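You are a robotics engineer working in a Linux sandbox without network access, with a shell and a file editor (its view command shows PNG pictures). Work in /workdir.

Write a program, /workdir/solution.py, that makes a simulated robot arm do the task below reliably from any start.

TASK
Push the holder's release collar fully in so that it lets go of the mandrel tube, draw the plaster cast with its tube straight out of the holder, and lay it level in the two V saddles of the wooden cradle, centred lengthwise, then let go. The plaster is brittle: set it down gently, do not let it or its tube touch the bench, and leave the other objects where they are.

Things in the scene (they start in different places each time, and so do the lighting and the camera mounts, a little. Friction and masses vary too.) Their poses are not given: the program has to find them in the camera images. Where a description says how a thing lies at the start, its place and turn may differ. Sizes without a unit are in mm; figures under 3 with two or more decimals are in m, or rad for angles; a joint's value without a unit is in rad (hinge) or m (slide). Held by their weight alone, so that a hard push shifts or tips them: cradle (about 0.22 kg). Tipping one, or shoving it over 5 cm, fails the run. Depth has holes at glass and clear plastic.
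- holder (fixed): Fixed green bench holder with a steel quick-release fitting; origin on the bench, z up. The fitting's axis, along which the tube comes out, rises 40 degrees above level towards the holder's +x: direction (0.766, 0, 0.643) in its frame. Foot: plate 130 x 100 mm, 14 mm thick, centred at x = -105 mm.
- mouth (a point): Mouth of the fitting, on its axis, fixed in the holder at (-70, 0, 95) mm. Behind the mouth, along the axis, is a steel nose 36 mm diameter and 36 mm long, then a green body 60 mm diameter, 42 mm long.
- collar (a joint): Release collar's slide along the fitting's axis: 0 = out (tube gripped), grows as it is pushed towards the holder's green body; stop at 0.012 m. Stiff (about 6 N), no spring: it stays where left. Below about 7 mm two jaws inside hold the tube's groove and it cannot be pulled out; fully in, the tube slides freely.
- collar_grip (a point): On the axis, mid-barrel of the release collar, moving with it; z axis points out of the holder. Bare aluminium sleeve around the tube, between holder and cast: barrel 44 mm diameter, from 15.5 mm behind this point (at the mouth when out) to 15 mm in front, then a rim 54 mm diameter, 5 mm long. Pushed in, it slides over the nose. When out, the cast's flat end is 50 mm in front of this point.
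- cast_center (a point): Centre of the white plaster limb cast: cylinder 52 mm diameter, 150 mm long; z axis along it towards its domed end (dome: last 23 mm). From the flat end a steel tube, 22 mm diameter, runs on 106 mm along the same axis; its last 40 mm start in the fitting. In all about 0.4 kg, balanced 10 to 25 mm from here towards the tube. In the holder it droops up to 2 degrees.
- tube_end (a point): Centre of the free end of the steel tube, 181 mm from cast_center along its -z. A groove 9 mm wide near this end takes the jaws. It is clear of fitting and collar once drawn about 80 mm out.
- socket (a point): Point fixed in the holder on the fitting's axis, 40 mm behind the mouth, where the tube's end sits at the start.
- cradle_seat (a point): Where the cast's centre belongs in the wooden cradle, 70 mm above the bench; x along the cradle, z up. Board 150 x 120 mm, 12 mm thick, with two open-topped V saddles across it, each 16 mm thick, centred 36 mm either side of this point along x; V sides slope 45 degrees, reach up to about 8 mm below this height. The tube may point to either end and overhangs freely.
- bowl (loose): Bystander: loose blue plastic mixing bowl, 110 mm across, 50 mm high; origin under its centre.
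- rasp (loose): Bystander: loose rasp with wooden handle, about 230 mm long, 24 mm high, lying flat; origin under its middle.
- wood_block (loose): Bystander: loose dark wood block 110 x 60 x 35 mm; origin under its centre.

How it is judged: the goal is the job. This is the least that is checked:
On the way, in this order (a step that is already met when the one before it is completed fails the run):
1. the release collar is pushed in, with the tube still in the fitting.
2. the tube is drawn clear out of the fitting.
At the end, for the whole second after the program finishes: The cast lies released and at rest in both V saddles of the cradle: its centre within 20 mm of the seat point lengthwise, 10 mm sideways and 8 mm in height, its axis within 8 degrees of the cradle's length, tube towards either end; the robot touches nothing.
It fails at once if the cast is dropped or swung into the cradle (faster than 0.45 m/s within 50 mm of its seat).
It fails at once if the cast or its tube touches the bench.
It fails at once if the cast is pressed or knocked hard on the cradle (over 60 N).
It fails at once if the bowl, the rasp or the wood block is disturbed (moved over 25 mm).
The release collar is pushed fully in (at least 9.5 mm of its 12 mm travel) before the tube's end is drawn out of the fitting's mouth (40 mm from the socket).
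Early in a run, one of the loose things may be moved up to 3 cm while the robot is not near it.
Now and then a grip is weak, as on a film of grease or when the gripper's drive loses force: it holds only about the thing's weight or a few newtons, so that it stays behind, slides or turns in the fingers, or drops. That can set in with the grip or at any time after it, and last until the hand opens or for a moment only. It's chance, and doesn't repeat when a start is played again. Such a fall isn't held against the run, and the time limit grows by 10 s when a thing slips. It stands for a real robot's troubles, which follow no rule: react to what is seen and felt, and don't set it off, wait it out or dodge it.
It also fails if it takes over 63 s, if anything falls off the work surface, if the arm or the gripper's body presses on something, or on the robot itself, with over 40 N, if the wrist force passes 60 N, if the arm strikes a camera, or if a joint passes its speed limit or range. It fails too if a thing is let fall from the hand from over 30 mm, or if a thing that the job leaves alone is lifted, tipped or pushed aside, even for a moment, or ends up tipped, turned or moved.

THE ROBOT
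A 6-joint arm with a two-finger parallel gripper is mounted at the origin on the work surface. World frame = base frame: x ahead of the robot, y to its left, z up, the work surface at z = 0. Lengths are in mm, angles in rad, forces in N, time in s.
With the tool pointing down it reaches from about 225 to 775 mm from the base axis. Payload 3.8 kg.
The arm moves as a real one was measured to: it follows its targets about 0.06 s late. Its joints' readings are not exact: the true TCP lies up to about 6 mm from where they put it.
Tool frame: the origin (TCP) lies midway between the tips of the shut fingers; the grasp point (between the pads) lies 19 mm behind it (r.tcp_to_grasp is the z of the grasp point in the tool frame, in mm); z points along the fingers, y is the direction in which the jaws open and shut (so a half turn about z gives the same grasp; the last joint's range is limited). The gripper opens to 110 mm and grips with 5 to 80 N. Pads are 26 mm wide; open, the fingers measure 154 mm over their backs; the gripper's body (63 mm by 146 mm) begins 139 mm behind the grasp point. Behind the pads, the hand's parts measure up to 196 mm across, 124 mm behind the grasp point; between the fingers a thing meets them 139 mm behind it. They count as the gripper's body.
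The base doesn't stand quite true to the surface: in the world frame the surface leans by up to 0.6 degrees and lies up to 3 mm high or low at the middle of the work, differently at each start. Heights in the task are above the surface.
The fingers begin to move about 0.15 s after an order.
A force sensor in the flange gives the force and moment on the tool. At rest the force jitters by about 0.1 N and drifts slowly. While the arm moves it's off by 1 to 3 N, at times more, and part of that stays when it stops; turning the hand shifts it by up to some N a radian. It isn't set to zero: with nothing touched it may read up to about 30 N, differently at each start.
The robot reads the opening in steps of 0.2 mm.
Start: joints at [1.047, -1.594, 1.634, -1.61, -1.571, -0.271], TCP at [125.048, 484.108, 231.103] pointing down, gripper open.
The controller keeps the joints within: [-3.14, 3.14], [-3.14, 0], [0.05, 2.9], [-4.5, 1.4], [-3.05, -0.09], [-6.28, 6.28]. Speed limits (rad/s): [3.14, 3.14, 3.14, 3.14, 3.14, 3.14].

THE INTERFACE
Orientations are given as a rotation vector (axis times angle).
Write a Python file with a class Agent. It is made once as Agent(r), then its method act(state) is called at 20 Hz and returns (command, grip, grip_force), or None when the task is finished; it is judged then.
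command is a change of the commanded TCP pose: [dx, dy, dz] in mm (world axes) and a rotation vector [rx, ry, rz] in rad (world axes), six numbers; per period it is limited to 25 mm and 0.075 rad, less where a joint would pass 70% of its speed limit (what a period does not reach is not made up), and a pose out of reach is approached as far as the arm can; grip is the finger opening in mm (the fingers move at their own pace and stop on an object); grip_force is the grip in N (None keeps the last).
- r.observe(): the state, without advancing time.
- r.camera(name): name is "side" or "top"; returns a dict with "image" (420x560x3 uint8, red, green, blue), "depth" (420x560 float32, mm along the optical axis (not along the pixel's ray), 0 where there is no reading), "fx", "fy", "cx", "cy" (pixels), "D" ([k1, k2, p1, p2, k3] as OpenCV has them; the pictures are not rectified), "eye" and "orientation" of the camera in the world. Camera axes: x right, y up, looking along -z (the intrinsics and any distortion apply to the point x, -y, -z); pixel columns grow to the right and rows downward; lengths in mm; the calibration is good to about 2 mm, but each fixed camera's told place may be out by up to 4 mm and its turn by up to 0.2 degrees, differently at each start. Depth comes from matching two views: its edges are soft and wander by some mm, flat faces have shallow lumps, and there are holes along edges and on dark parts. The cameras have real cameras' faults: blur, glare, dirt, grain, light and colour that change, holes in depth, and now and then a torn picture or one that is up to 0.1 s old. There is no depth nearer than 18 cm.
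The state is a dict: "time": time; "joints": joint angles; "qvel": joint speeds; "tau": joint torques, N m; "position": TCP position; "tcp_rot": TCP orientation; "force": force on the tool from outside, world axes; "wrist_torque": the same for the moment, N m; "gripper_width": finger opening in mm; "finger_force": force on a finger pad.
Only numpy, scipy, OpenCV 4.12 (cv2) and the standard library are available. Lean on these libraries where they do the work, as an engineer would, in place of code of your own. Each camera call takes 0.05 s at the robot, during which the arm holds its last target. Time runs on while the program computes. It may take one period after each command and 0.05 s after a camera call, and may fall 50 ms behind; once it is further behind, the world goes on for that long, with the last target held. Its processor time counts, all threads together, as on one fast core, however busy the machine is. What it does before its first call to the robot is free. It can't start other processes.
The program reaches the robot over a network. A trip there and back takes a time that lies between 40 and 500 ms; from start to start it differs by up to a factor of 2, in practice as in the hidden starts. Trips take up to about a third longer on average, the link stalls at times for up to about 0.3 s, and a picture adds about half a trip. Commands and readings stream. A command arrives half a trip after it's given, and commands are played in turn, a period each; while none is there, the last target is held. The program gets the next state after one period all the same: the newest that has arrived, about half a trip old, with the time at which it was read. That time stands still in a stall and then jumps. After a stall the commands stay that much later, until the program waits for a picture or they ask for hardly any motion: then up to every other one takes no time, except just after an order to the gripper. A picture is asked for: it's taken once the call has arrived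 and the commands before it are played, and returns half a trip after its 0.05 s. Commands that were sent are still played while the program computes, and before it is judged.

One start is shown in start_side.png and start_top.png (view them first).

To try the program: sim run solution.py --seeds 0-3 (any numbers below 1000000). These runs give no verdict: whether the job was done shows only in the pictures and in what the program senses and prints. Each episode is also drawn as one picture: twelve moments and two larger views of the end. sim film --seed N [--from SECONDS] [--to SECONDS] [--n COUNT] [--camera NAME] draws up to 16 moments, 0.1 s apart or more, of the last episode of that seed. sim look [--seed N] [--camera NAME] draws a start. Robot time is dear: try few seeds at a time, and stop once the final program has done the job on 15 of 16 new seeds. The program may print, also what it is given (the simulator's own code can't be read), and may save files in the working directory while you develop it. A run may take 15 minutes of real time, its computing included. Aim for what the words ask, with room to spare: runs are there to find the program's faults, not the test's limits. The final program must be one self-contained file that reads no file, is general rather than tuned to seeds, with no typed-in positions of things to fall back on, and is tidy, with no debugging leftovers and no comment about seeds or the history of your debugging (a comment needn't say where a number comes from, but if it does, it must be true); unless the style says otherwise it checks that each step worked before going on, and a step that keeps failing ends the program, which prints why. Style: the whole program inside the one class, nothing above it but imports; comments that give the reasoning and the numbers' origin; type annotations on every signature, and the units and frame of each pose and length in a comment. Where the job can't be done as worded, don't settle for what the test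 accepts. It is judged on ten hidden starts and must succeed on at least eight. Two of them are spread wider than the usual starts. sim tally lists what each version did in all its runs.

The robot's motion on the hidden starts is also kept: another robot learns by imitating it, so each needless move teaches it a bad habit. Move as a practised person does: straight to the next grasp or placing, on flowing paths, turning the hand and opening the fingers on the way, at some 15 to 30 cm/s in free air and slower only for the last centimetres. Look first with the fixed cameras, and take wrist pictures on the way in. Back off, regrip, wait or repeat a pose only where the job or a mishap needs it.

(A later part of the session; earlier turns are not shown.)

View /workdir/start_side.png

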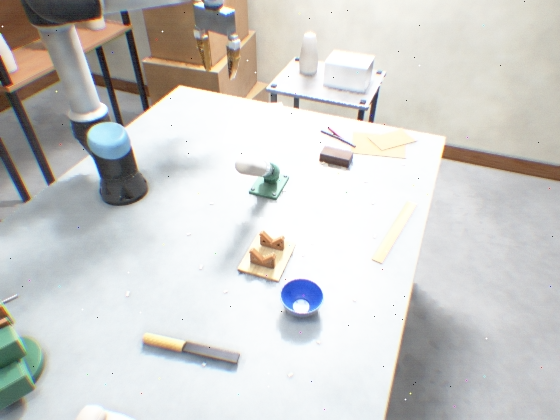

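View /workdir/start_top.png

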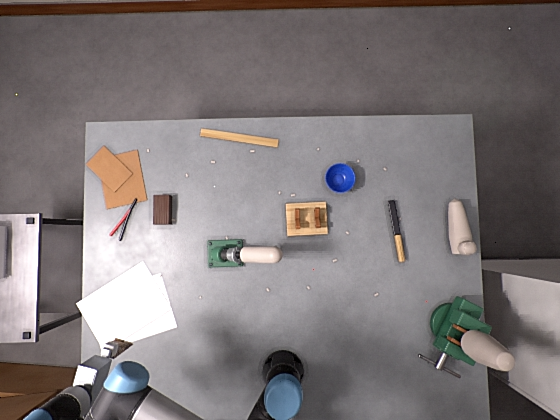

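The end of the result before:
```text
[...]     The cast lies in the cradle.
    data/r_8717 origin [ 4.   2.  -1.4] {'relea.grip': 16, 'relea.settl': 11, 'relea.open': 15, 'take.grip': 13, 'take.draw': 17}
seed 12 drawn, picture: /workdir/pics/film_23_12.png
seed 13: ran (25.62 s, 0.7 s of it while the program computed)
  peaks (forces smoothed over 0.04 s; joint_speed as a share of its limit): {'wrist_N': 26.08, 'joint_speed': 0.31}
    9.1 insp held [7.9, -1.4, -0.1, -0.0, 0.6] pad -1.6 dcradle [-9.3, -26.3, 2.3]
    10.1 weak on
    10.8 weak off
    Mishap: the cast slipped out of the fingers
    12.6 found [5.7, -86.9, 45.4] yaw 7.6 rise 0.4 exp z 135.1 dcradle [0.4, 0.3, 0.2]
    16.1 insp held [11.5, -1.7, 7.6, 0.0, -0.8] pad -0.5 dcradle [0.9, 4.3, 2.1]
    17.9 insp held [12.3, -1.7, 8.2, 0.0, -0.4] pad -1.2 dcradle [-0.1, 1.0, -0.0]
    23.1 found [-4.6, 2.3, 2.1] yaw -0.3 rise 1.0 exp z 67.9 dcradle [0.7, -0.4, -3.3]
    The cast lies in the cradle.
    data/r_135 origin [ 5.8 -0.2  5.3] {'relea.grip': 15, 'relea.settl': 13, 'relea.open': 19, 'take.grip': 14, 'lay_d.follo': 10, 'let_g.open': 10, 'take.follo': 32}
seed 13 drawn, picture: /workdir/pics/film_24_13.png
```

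```bash
cd /workdir; awk '($1>4.3&&NR%3==0)||$1>11.2' data/r_1196.txt; echo; awk '$1>9.8&&NR%3==0&&$1<22' data/r_135.txt; echo; awk '$1>7.5&&$1<12.5&&NR%4==0' data/r_8717.txt
```

View /workdir/pics/film_24_13.png

```text
 4.38 relea.grip   p  653.9   56.8   97.6 -128.4   36.0 | e   -0.0   -0.0   -0.0 | F    0.0    0.0    0.0 | T   0.03  -1.51   0.04 | w  77.0 ff  0.0
 4.53 relea.grip   p  655.1   55.8   97.8 -128.5   36.0 | e   -0.2   -0.5    0.1 | F   -3.0  -12.9    2.2 | T   4.27  -2.43  -0.10 | w  43.1 ff  7.0
 4.67 relea.grip   p  655.1   55.8   97.8 -128.5   36.0 | e   -0.2   -0.9    0.1 | F   -2.8  -12.3    1.5 | T   4.06  -2.34  -0.08 | w  43.1 ff  7.0
 4.83 relea.grip   p  655.3   55.6   97.7 -128.5   36.0 | e   -0.2   -0.6    0.0 | F   -1.9   -7.9    1.5 | T   2.72  -2.00  -0.05 | w  42.9 ff  7.0
 4.98 relea.follo  p  653.8   56.8   97.6 -128.3   36.0 | e   -0.3   -0.0   -0.1 | F    1.1    1.7   -0.4 | T  -0.41  -1.12  -0.01 | w  42.9 ff  7.0
 5.13 relea.follo  p  653.8   56.9   97.6 -128.3   36.0 | e   -2.7   -0.1    0.2 | F    1.0    1.5   -0.0 | T  -0.22  -1.14  -0.06 | w  41.5 ff 40.0
 5.28 relea.follo  p  654.1   57.1   97.4 -128.3   36.0 | e   -7.4   -0.1    0.5 | F    5.8    2.2   -0.9 | T  -0.55   0.37  -0.02 | w  43.2 ff  4.6
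 5.42 relea.follo  p  655.5   58.9   95.4 -128.3   36.1 | e   -8.5   -0.1    0.6 | F    7.0    2.8   -1.0 | T  -0.80   0.53  -0.01 | w  43.4 ff  3.1
 5.58 relea.follo  p  657.9   62.1   92.0 -128.3   36.1 | e   -5.1   -0.1    0.3 | F    5.2    1.9   -0.2 | T  -0.57  -0.07  -0.00 | w  43.4 ff  2.5
 5.72 relea.follo  p  659.6   64.2   89.7 -128.3   36.0 | e   -1.8   -0.1    0.1 | F    4.3    1.5    0.3 | T  -0.44  -0.38   0.01 | w  43.4 ff  2.0
 5.89 relea.creep  p  660.3   65.0   88.8 -128.3   36.0 | e   -0.5   -0.0   -0.0 | F    4.0    1.0   -0.0 | T  -0.35  -0.43   0.00 | w  43.4 ff  1.8
 6.03 relea.creep  p  660.4   65.1   88.8 -128.3   36.0 | e   -0.8   -0.0   -0.0 | F    4.1    1.1    0.3 | T  -0.35  -0.43   0.02 | w  43.4 ff  1.8
 6.17 relea.creep  p  660.5   65.2   88.7 -128.3   36.0 | e   -0.9   -0.0    0.0 | F    4.0    1.0    0.0 | T  -0.35  -0.40   0.02 | w  43.4 ff  1.7
 6.33 relea.creep  p  660.6   65.4   88.5 -128.3   36.0 | e   -0.8   -0.0    0.0 | F    3.9    1.0    0.2 | T  -0.33  -0.46   0.02 | w  43.4 ff  1.7
 6.48 relea.creep  p  660.8   65.6   88.3 -128.3   36.0 | e   -0.8   -0.0    0.0 | F    3.7    1.5    0.2 | T  -0.32  -0.48   0.01 | w  43.4 ff  1.6
 6.62 relea.creep  p  660.9   65.7   88.1 -128.3   36.0 | e   -0.8   -0.0    0.0 | F    3.4    1.7   -0.2 | T  -0.32  -0.52   0.02 | w  43.4 ff  1.6
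 6.78 relea.creep  p  661.1   65.9   87.9 -128.3   36.0 | e   -0.8   -0.0    0.0 | F    3.5    1.5    0.2 | T  -0.30  -0.51   0.04 | w  43.4 ff  1.5
 6.92 relea.creep  p  661.2   66.1   87.7 -128.3   36.0 | e   -0.9   -0.0    0.0 | F    3.6    1.1   -0.1 | T  -0.30  -0.52   0.03 | w  43.4 ff  1.5
 7.08 relea.creep  p  661.4   66.3   87.5 -128.3   36.0 | e   -0.8   -0.0    0.0 | F    3.0    1.6   -0.0 | T  -0.30  -0.60   0.03 | w  43.4 ff  1.5
 7.23 relea.creep  p  661.5   66.5   87.3 -128.3   36.0 | e   -0.8   -0.0    0.0 | F    3.0    1.6    0.3 | T  -0.27  -0.67   0.02 | w  43.4 ff  1.4
 7.38 relea.creep  p  661.7   66.7   87.1 -128.3   36.0 | e   -0.8   -0.0    0.0 | F    3.0    1.4    0.3 | T  -0.28  -0.67   0.02 | w  43.4 ff  1.4
 7.53 relea.creep  p  661.8   66.9   86.9 -128.3   36.0 | e   -0.8   -0.0    0.0 | F    3.0    1.3    0.2 | T  -0.25  -0.70   0.03 | w  43.4 ff  1.3
 7.66 relea.creep  p  661.9   67.0   86.7 -128.3   36.0 | e   -0.8   -0.0    0.0 | F    3.2    1.4    0.0 | T  -0.26  -0.71   0.05 | w  43.4 ff  1.3
 7.83 relea.creep  p  662.1   67.2   86.5 -128.3   36.0 | e   -0.8   -0.0    0.0 | F    2.8    1.0    0.0 | T  -0.23  -0.75   0.03 | w  43.4 ff  1.2
 7.98 relea.creep  p  662.3   67.4   86.3 -128.3   36.0 | e   -0.8   -0.0    0.0 | F    2.6    1.1    0.2 | T  -0.21  -0.80   0.04 | w  43.4 ff  1.2
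 8.13 relea.creep  p  662.4   67.6   86.1 -128.3   36.0 | e   -0.8   -0.0    0.0 | F    2.5    0.7    0.3 | T  -0.20  -0.80   0.04 | w  43.4 ff  1.1
 8.27 relea.creep  p  662.5   67.8   85.9 -128.3   36.0 | e   -0.8   -0.0    0.0 | F    2.5    0.9    0.2 | T  -0.20  -0.83   0.03 | w  43.4 ff  1.1
 8.44 relea.creep  p  662.7   68.0   85.7 -128.3   36.0 | e   -0.7   -0.0    0.0 | F    2.7    0.7    0.3 | T  -0.18  -0.87   0.02 | w  43.4 ff  1.0
 8.57 relea.creep  p  662.8   68.1   85.5 -128.3   36.0 | e   -0.7   -0.0    0.0 | F    2.5    0.7    0.5 | T  -0.18  -0.90   0.04 | w  43.4 ff  1.0
 8.73 relea.creep  p  663.0   68.3   85.3 -128.3   36.0 | e   -0.7   -0.0    0.0 | F    2.2    1.1    0.5 | T  -0.16  -0.93   0.02 | w  43.4 ff  0.9
 8.88 open         p  663.1   68.5   85.1 -128.3   36.0 | e   -0.6   -0.0    0.0 | F    2.3    0.7    0.3 | T  -0.17  -0.95   0.04 | w  43.4 ff  0.9
 9.02 open         p  663.3   68.7   84.9 -128.3   36.0 | e   -0.3   -0.0    0.0 | F    2.2    0.8    0.6 | T  -0.16  -0.99   0.02 | w  43.4 ff  0.8
 9.18 open         p  663.3   68.8   84.8 -128.3   36.0 | e   -0.2   -0.0   -0.0 | F    2.2    0.8    0.5 | T  -0.16  -0.98   0.04 | w  43.4 ff  0.8
 9.33 relea.grip.follo p  663.4   68.9   84.7 -128.4   36.0 | e    0.9   -0.0   -0.1 | F    0.5    0.2    0.5 | T   0.03  -1.52   0.06 | w  76.0 ff  0.0
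 9.48 relea.grip.follo p  663.4   68.9   84.7 -128.4   36.0 | e    9.5   -0.0   -0.7 | F    0.5    0.3    0.6 | T   0.03  -1.53   0.05 | w  79.8 ff  0.0
 9.63 relea.grip.follo p  662.0   67.2   86.3 -128.3   36.0 | e   15.7   -0.1   -1.3 | F   -1.1    0.7    0.5 | T   0.04  -1.64   0.04 | w  80.0 ff  0.0
 9.79 relea.grip.follo p  657.2   61.0   93.2 -128.3   36.0 | e    6.8   -0.0   -0.5 | F    0.5    0.1    0.4 | T   0.03  -1.47   0.04 | w  80.0 ff  0.0
 9.93 relea.grip   p  654.4   57.2   97.3 -128.4   36.0 | e    0.6    0.1    0.1 | F    0.0    0.0    0.0 | T   0.04  -1.42   0.04 | w  80.0 ff  0.0
10.08 relea.grip   p  653.9   56.8   97.7 -128.4   36.0 | e   -0.1    0.0    0.0 | F    0.0    0.0    0.0 | T   0.03  -1.53   0.03 | w  80.0 ff  0.0
10.22 relea.grip   p  653.9   56.9   97.6 -128.4   36.0 | e   -0.0   -0.0   -0.0 | F    0.3    0.0   -0.1 | T   0.06  -1.52   0.05 | w  60.1 ff  0.0
10.38 relea.follo  p  653.9   56.9   97.6 -128.3   36.0 | e   -0.2   -0.1    0.0 | F    0.6    0.4   -0.3 | T  -0.13  -1.48   0.04 | w  43.1 ff  7.0
10.53 relea.follo  p  653.8   56.9   97.6 -128.3   36.0 | e   -2.6   -0.1    0.2 | F    0.3    0.9   -0.3 | T  -0.18  -1.43  -0.07 | w  41.7 ff 40.0
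10.68 relea.follo  p  653.9   57.1   97.4 -128.3   36.0 | e   -7.5   -0.2    0.5 | F    6.3    2.9   -1.6 | T  -0.81   0.34  -0.07 | w  41.7 ff 40.0
10.82 relea.follo  p  655.3   58.9   95.6 -128.3   36.1 | e   -8.7   -0.2    0.6 | F    7.2    3.8   -1.3 | T  -1.08   0.50  -0.08 | w  41.7 ff 40.0
10.97 relea.follo  p  657.7   62.0   92.3 -128.3   36.1 | e   -5.5   -0.2    0.4 | F    6.1    3.0   -2.0 | T  -1.12   0.45  -0.07 | w  41.7 ff 40.0
11.13              p  658.3   62.7   91.5 -128.2   36.3 | e   -4.5   -0.2    0.3 | F   35.8   10.9   -5.5 | T  -3.53   9.70  -0.29 | w  41.7 ff 39.9

10.18 lay_d.follo  p  470.2   53.7  238.5  -88.7   38.1 | e    0.4   -8.3    5.3 | F   -0.2   -0.0    0.0 | T   0.00  -2.81  -0.02 | w  49.0 ff 39.9
10.32 lay_d.follo  p  470.4   53.6  238.3  -88.7   38.0 | e    0.3  -33.6   23.2 | F   -0.1    1.2   -0.3 | T  -0.13  -2.85  -0.02 | w  49.0 ff 39.9
10.46 lay_d.follo  p  474.2   52.2  236.2  -89.1   37.0 | e    0.2  -63.2   44.1 | F   -0.2    2.8   -2.4 | T  -0.50  -2.92  -0.03 | w  49.0 ff 39.9
10.62 lay_d.follo  p  496.0   43.9  224.3  -91.4   31.5 | e    2.2  -75.9   51.8 | F    2.7    0.2   -2.8 | T  -0.19  -2.24  -0.04 | w  51.3 ff  1.6
10.74 lay_d.follo  p  517.3   34.6  212.6  -93.7   26.3 | e    3.0  -88.8   59.5 | F    1.5    2.5   -6.8 | T  -0.45  -1.58  -0.05 | w  51.5 ff  0.0
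10.88 lay_d.follo  p  547.5   22.9  195.4  -97.0   18.6 | e    5.2  -91.7   61.7 | F    3.2    0.4   -6.6 | T   0.04  -1.02  -0.08 | w  51.5 ff  0.0
11.07 lay_d.follo  p  588.1    6.4  170.8 -101.4    8.3 | e    6.3  -75.4   53.9 | F    2.7    1.0   -7.4 | T   0.05  -0.42  -0.10 | w  51.5 ff  0.0
11.23 lay_d.follo  p  623.9   -8.7  147.1 -104.3    1.7 | e    4.7  -48.3   43.0 | F    3.0   -2.0   -6.6 | T   0.07   0.00  -0.13 | w  51.5 ff  0.0
11.38 let_g.open   p  650.1  -19.2  126.6 -104.7    0.6 | e   -0.2  -17.6   21.9 | F    4.1   -3.1   -5.9 | T   0.19  -0.07  -0.12 | w  23.6 ff  0.0
11.52 let_g.open   p  665.7  -25.1  109.9 -104.7    0.6 | e   -1.8   -0.9    5.2 | F    2.5   -1.5   -5.8 | T   0.23  -0.11  -0.12 | w  20.2 ff  0.0
11.62 let_g.open   p  669.5  -26.5  102.4 -104.7    0.6 | e   -2.1    3.0   -2.3 | F    3.2   -2.2   -3.7 | T   0.28  -0.02  -0.11 | w  20.0 ff  0.0
11.79 let_g.open   p  667.2  -23.7  104.7 -104.7    0.6 | e    0.0    0.1   -0.0 | F    2.6   -0.9   -6.5 | T   0.00  -0.12  -0.11 | w  31.6 ff  0.0
11.97 let_g.follo  p  667.1  -23.7  104.8 -104.7    0.6 | e    0.0    0.0   -4.7 | F    3.0   -1.1   -6.0 | T   0.00  -0.11  -0.10 | w  77.3 ff  0.0
12.12 let_g.follo  p  667.1  -23.7  104.7 -104.7    0.6 | e   -0.0   -0.0  -29.5 | F    2.9   -1.2   -5.9 | T   0.01  -0.09  -0.12 | w  80.0 ff  0.0
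12.27 let_g.follo  p  667.0  -23.7  105.6 -104.7    0.6 | e   -0.0   -0.1  -58.1 | F    3.2   -1.0   -4.9 | T   0.03  -0.09  -0.12 | w  80.0 ff  0.0
12.42 let_g.follo  p  666.8  -23.5  119.6 -104.7    0.6 | e   -0.0   -0.3  -58.0 | F    2.0   -0.2   -5.2 | T  -0.01  -0.10  -0.13 | w  80.0 ff  0.0
12.52 let_g.follo  p  667.1  -23.3  139.7 -104.7    0.6 | e   -0.0   -0.1  -40.1 | F    2.3   -1.1   -6.2 | T   0.01  -0.08  -0.13 | w  80.0 ff  0.0
13.51 take.grip.follo p  667.3  -22.9  179.7 -104.7    0.6 | e   -0.3    3.6    2.2 | F    0.2   -0.1    0.1 | T   0.02  -0.11  -0.12 | w  80.0 ff  0.0
13.78 take.grip.follo p  667.3  -22.9  179.8 -104.7    0.6 | e   -2.0   23.8   15.2 | F    0.0    0.1    0.1 | T   0.03  -0.11  -0.11 | w  80.0 ff  0.0
13.92 take.grip.follo p  667.2  -22.9  179.7 -104.7    0.6 | e   -4.7   54.9   38.8 | F   -0.0   -0.3   -0.3 | T   0.08  -0.11  -0.12 | w  80.0 ff  0.0
14.07 take.grip.follo p  660.8  -20.8  175.4 -104.2    0.6 | e   -7.1   73.7   65.5 | F   -0.2   -1.0   -1.9 | T   0.27  -0.09  -0.11 | w  80.0 ff  0.0
14.22 take.grip.follo p  638.3  -12.9  159.5 -102.4    0.6 | e   -6.7   52.1   87.9 | F    0.5   -0.9   -0.1 | T   0.13  -0.13  -0.09 | w  80.0 ff  0.0
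14.35 take.grip.follo p  613.6   -4.3  139.0 -100.5    0.5 | e   -4.2   26.0   95.3 | F    0.2   -1.8    0.1 | T  -0.04  -0.11  -0.06 | w  80.0 ff  0.0
14.52 take.grip.follo p  590.2    3.8  103.1  -97.8    0.5 | e   -0.2    1.6   72.1 | F   -0.4    1.2   -0.3 | T  -0.39  -0.16  -0.07 | w  80.0 ff  0.0
14.66 take.grip.follo p  588.5    4.0   67.7  -96.9    0.4 | e    0.0   -0.1   38.7 | F    0.9   -0.3    0.9 | T   0.02  -0.09  -0.09 | w  80.0 ff  0.0
14.81 take.grip    p  588.3    3.8   41.4  -96.8    0.4 | e   -0.0   -0.3   12.4 | F    0.0    0.0    0.0 | T  -0.36  -0.14  -0.10 | w  80.0 ff  1.2
14.93 take.grip    p  588.7    3.7   31.6  -96.8    0.4 | e   -0.0    0.1    2.6 | F    0.0    0.0    0.0 | T  -0.70  -0.42  -0.15 | w  80.0 ff 10.9
15.10 take.grip    p  590.0    3.5   31.0  -96.8    0.4 | e    0.0    1.4    2.0 | F    0.0    0.0    0.0 | T  -0.81  -0.52  -0.14 | w  80.0 ff 12.8
15.25 take.grip    p  590.5    3.2   31.1  -96.8    0.5 | e   -0.3   -1.1    2.1 | F    1.5   -7.0    3.9 | T   0.96   0.28   0.09 | w  52.7 ff 13.4
15.42 take.grip    p  590.4    3.1   31.1  -96.8    0.5 | e   -0.4   -0.5    2.1 | F    1.7   -6.6    4.4 | T   0.78   0.33   0.04 | w  50.7 ff 16.5
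15.57 take.follo   p  589.2    3.3   31.1  -96.8    0.5 | e   -0.3    0.7    2.0 | F    1.7    1.2   -0.7 | T  -1.50   0.15   0.06 | w  50.5 ff 20.9
15.71 take.follo   p  590.2    3.2   31.1  -96.8    0.5 | e   -0.2    1.6   -5.2 | F    1.6   -3.0    2.0 | T  -0.32   0.11   0.05 | w  50.5 ff 19.4
15.88 take.follo   p  590.2    3.2   31.2  -96.8    0.5 | e   -0.1    1.6  -20.1 | F    1.2   -6.5    7.8 | T   0.62   0.06   0.04 | w  49.3 ff 48.6
16.02 take.follo   p  588.6    3.6   34.2  -96.8    0.4 | e    0.1   -0.0  -24.3 | F    0.2   -6.4   30.9 | T  -0.14  -0.06  -0.07 | w  49.1 ff 39.5
16.14 lay_d.follo  p  588.2    3.7   58.5  -96.8    0.4 | e    0.0   -0.5   -0.6 | F    0.0    0.0    0.0 | T   0.02  -0.05  -0.06 | w  49.1 ff 39.5
17.12 lay_d.follo  p  588.2    3.7   58.5  -96.8    0.4 | e    1.3   -7.7   -7.2 | F   -0.0   -0.1    0.1 | T   0.02  -0.05  -0.06 | w  49.1 ff 39.5
17.27 lay_d.follo  p  588.3    3.7   58.6  -96.9    0.4 | e    5.4  -31.3  -27.8 | F   -0.4    0.5    0.3 | T  -0.11  -0.09  -0.06 | w  49.1 ff 39.5
17.43 lay_d.follo  p  592.8    2.4   62.9  -97.3    0.3 | e    9.2  -55.8  -45.4 | F   -0.3    2.3    1.3 | T  -0.36  -0.11  -0.10 | w  49.1 ff 39.5
17.58 lay_d.follo  p  611.7   -3.1   80.0  -99.3   -0.1 | e    7.3  -58.1  -35.4 | F   -1.0    2.4    2.8 | T  -0.50  -0.11  -0.10 | w  49.1 ff 39.5
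17.73 lay_d.follo  p  638.9  -11.2  102.3 -101.8   -0.6 | e    2.6  -33.6   -6.0 | F    0.2   -0.1   -0.9 | T   0.01   0.04  -0.11 | w  49.1 ff 39.5
17.88 lay_d        p  671.0  -20.7  107.1 -102.4   -0.8 | e   -0.0   -0.3   -0.5 | F    0.0    0.0    0.0 | T   0.25   0.20  -0.11 | w  49.1 ff 39.5
18.93 lay_d        p  671.0  -20.7  107.1 -102.4   -0.8 | e   -0.2   -0.2    3.1 | F    0.0    0.2    0.6 | T   0.01   0.01  -0.11 | w  49.1 ff 39.5
19.06 lay_d        p  671.0  -20.7  107.1 -102.4   -0.8 | e   -0.2   -0.0   13.3 | F    0.1    0.2    0.4 | T   0.01   0.01  -0.12 | w  49.1 ff 39.5
19.21 lay_d        p  671.0  -20.6  105.4 -102.4   -0.7 | e   -0.0    0.0   20.3 | F    0.1   -0.1   -1.0 | T   0.04   0.03  -0.10 | w  49.1 ff 39.5
19.37 lay_d        p  670.9  -20.4   96.3 -102.4   -0.5 | e    0.0   -0.2   14.3 | F   -0.6    0.1   -0.2 | T   0.04  -0.02  -0.11 | w  49.1 ff 39.5
19.51 lay_d.creep  p  670.7  -20.2   86.7 -102.4   -0.4 | e    0.0   -0.4    4.9 | F    0.0    0.4    1.0 | T  -0.00  -0.02  -0.10 | w  49.1 ff 39.5
19.67 lay_d.creep  p  670.6  -20.2   81.8 -102.4   -0.4 | e   -0.0   -0.4    0.2 | F    0.1   -0.1    0.7 | T  -0.00  -0.00  -0.12 | w  49.1 ff 39.5
19.80 lay_d.creep  p  670.7  -20.2   81.2 -102.4   -0.4 | e   -0.0   -0.4    0.2 | F    0.3    0.1    0.4 | T   0.01  -0.01  -0.10 | w  49.1 ff 39.5
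19.97 lay_d.creep  p  670.7  -20.3   81.2 -102.4   -0.4 | e   -0.0   -0.3    0.8 | F   -0.0   -0.0    0.0 | T   0.04  -0.01  -0.08 | w  49.1 ff 39.5
20.12 lay_d.creep  p  670.7  -20.3   80.6 -102.4   -0.4 | e   -0.0   -0.3    0.8 | F    0.2    0.5    0.5 | T   0.02  -0.02  -0.10 | w  49.1 ff 39.5
20.26 lay_d.creep  p  670.7  -20.3   80.1 -102.4   -0.4 | e   -0.0   -0.3    0.9 | F    0.4    0.4   -0.1 | T   0.02  -0.02  -0.10 | w  49.1 ff 39.5
20.43 lay_d.creep  p  670.7  -20.3   79.4 -102.4   -0.4 | e   -0.0   -0.3    0.8 | F    0.4   -0.2    0.5 | T   0.04  -0.00  -0.11 | w  49.1 ff 39.5
20.57 lay_d.creep  p  670.7  -20.3   78.9 -102.4   -0.4 | e   -0.0   -0.3    0.8 | F    0.1    0.1   -1.4 | T  -0.13  -0.03  -0.13 | w  49.1 ff 39.5
20.73 lay_d.creep  p  670.8  -20.3   78.5 -102.4   -0.4 | e   -0.0   -0.2    0.7 | F    0.4    0.0   -1.9 | T  -0.08  -0.04  -0.16 | w  49.1 ff 39.5
20.85 lay_d.creep  p  670.9  -20.3   78.0 -102.4   -0.4 | e    0.0   -0.2    0.5 | F    0.2    0.1   -2.0 | T  -0.05  -0.01  -0.16 | w  49.1 ff 39.5
21.02 lay_d.creep  p  670.9  -20.3   77.5 -102.4   -0.4 | e   -0.0   -0.2    0.3 | F    0.2   -0.3   -2.1 | T   0.00  -0.01  -0.16 | w  49.1 ff 39.5
21.17 lay_d.creep  p  670.9  -20.3   77.3 -102.4   -0.4 | e   -0.0   -0.2    0.4 | F    0.3    0.4   -2.1 | T  -0.01  -0.00  -0.17 | w  49.1 ff 39.5
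21.32 lay_d.creep  p  670.9  -20.3   77.0 -102.4   -0.4 | e   -0.0   -0.2    0.3 | F    0.1    0.0   -1.9 | T   0.01   0.00  -0.15 | w  49.1 ff 39.5
21.48 lay_d.creep  p  670.9  -20.3   76.7 -102.4   -0.4 | e   -0.0   -0.2    0.4 | F    0.1    0.3   -2.3 | T   0.00  -0.01  -0.17 | w  49.1 ff 39.5
21.51 lay_d.creep  p  670.9  -20.3   76.7 -102.4   -0.4 | e   -0.0   -0.2    0.6 | F    0.2   -0.1   -2.0 | T   0.01  -0.01  -0.14 | w  49.1 ff 39.5
21.77 lay_d.creep  p  670.9  -20.3   76.3 -102.4   -0.4 | e   -0.0   -0.2    0.6 | F    0.1    0.8   -3.3 | T  -0.19   0.01  -0.16 | w  49.1 ff 39.5
21.93 lay_d.creep  p  670.9  -20.3   76.3 -102.4   -0.4 | e   -0.0   -0.2    0.8 | F    0.2    1.0   -4.1 | T  -0.26   0.02  -0.14 | w  49.1 ff 39.5

 7.67 take.draw    p  436.2   50.2  182.3  -65.3   38.0 | e   25.1   -0.1   -0.9 | F   -3.2    1.8    0.1 | T  -0.63  -2.43  -0.13 | w  51.5 ff  1.4
 7.88 take.draw    p  440.9   40.1  191.7  -65.3   38.0 | e   32.4   -0.1   -1.2 | F   -3.4    0.9    0.7 | T  -0.63  -2.44  -0.12 | w  51.5 ff  1.4
 8.06 take.draw    p  446.7   27.5  203.3  -65.3   38.1 | e   36.9   -0.1   -1.3 | F   -3.7    2.6    0.1 | T  -0.63  -2.43  -0.12 | w  51.5 ff  1.4
 8.27 take.draw    p  454.3   10.9  218.7  -65.3   38.1 | e   27.7   -0.1   -1.0 | F   -1.0    0.9    0.7 | T  -0.60  -1.92  -0.16 | w  51.5 ff  0.8
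 8.47 take.draw    p  461.2   -3.7  232.3  -65.3   38.1 | e   10.3    0.0   -0.3 | F   -0.6    0.3   -0.6 | T  -0.15  -1.35  -0.19 | w  51.5 ff  0.0
 9.30 let_g.open   p  464.5  -10.9  239.0  -65.3   38.1 | e    0.1    0.0    0.1 | F   -0.1    0.1   -0.1 | T  -0.12  -1.43  -0.18 | w  20.0 ff  0.0
 9.50 let_g.open   p  464.5  -10.9  239.0  -65.3   38.1 | e    0.1    0.0    0.1 | F    0.1   -0.0   -0.1 | T  -0.13  -1.42  -0.17 | w  24.8 ff  0.0
10.32 take.grip.follo p  464.5  -10.9  239.0  -65.3   38.1 | e   -1.3    0.0    0.2 | F    0.2   -0.0   -0.2 | T  -0.13  -1.44  -0.18 | w  80.0 ff  0.0
10.53 take.grip.follo p  464.3  -10.5  238.7  -65.4   38.1 | e  -29.8   -0.6    2.8 | F    0.9    0.4   -0.2 | T  -0.12  -1.37  -0.19 | w  80.0 ff  0.0
10.72 take.grip.follo p  458.9    2.4  225.5  -67.0   39.3 | e  -58.3   -0.0    4.2 | F    3.9    1.4   -0.3 | T  -0.17  -1.22  -0.19 | w  80.0 ff  0.0
10.93 take.grip.follo p  444.6   36.1  190.9  -70.2   41.7 | e  -29.9    1.2    0.8 | F   -0.9    0.2   -0.4 | T  -0.08  -1.77  -0.15 | w  80.0 ff  0.0
11.10 take.grip    p  437.3   53.5  173.2  -70.5   41.9 | e   -6.2    0.3    0.2 | F    0.0    0.0    0.0 | T  -0.11  -1.81  -0.16 | w  80.0 ff  0.0
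11.32 take.grip    p  435.4   57.8  168.9  -70.5   41.9 | e    0.1    0.0    0.0 | F    0.0    0.0    0.0 | T  -0.10  -1.60  -0.15 | w  80.0 ff  0.0
11.51 take.grip    p  435.2   57.6  168.8  -70.5   41.9 | e    0.1    0.7   -0.0 | F    3.4    8.9   -8.2 | T  -3.41  -0.61  -0.36 | w  54.2 ff  5.6
11.72 take.grip    p  435.0   57.4  168.9  -70.4   42.0 | e   -0.1    0.8   -0.0 | F    2.1    7.0   -4.8 | T  -2.49  -0.92  -0.35 | w  51.5 ff  7.1
11.93 take.draw    p  435.7   57.7  169.0  -70.5   41.9 | e    0.0    0.2    0.1 | F    1.4    4.0   -3.3 | T  -1.45  -1.12  -0.25 | w  51.3 ff  6.9
12.12 take.draw    p  435.3   57.5  169.0  -70.5   41.9 | e    1.6   -0.3    0.1 | F    1.4    4.0   -2.8 | T  -1.46  -1.04  -0.33 | w  49.6 ff 39.2
12.29 take.draw    p  435.4   57.3  169.1  -70.5   41.9 | e    7.4   -0.7    0.2 | F   -3.6    3.5   -3.2 | T  -1.38  -2.64  -0.24 | w  49.6 ff 39.2
```

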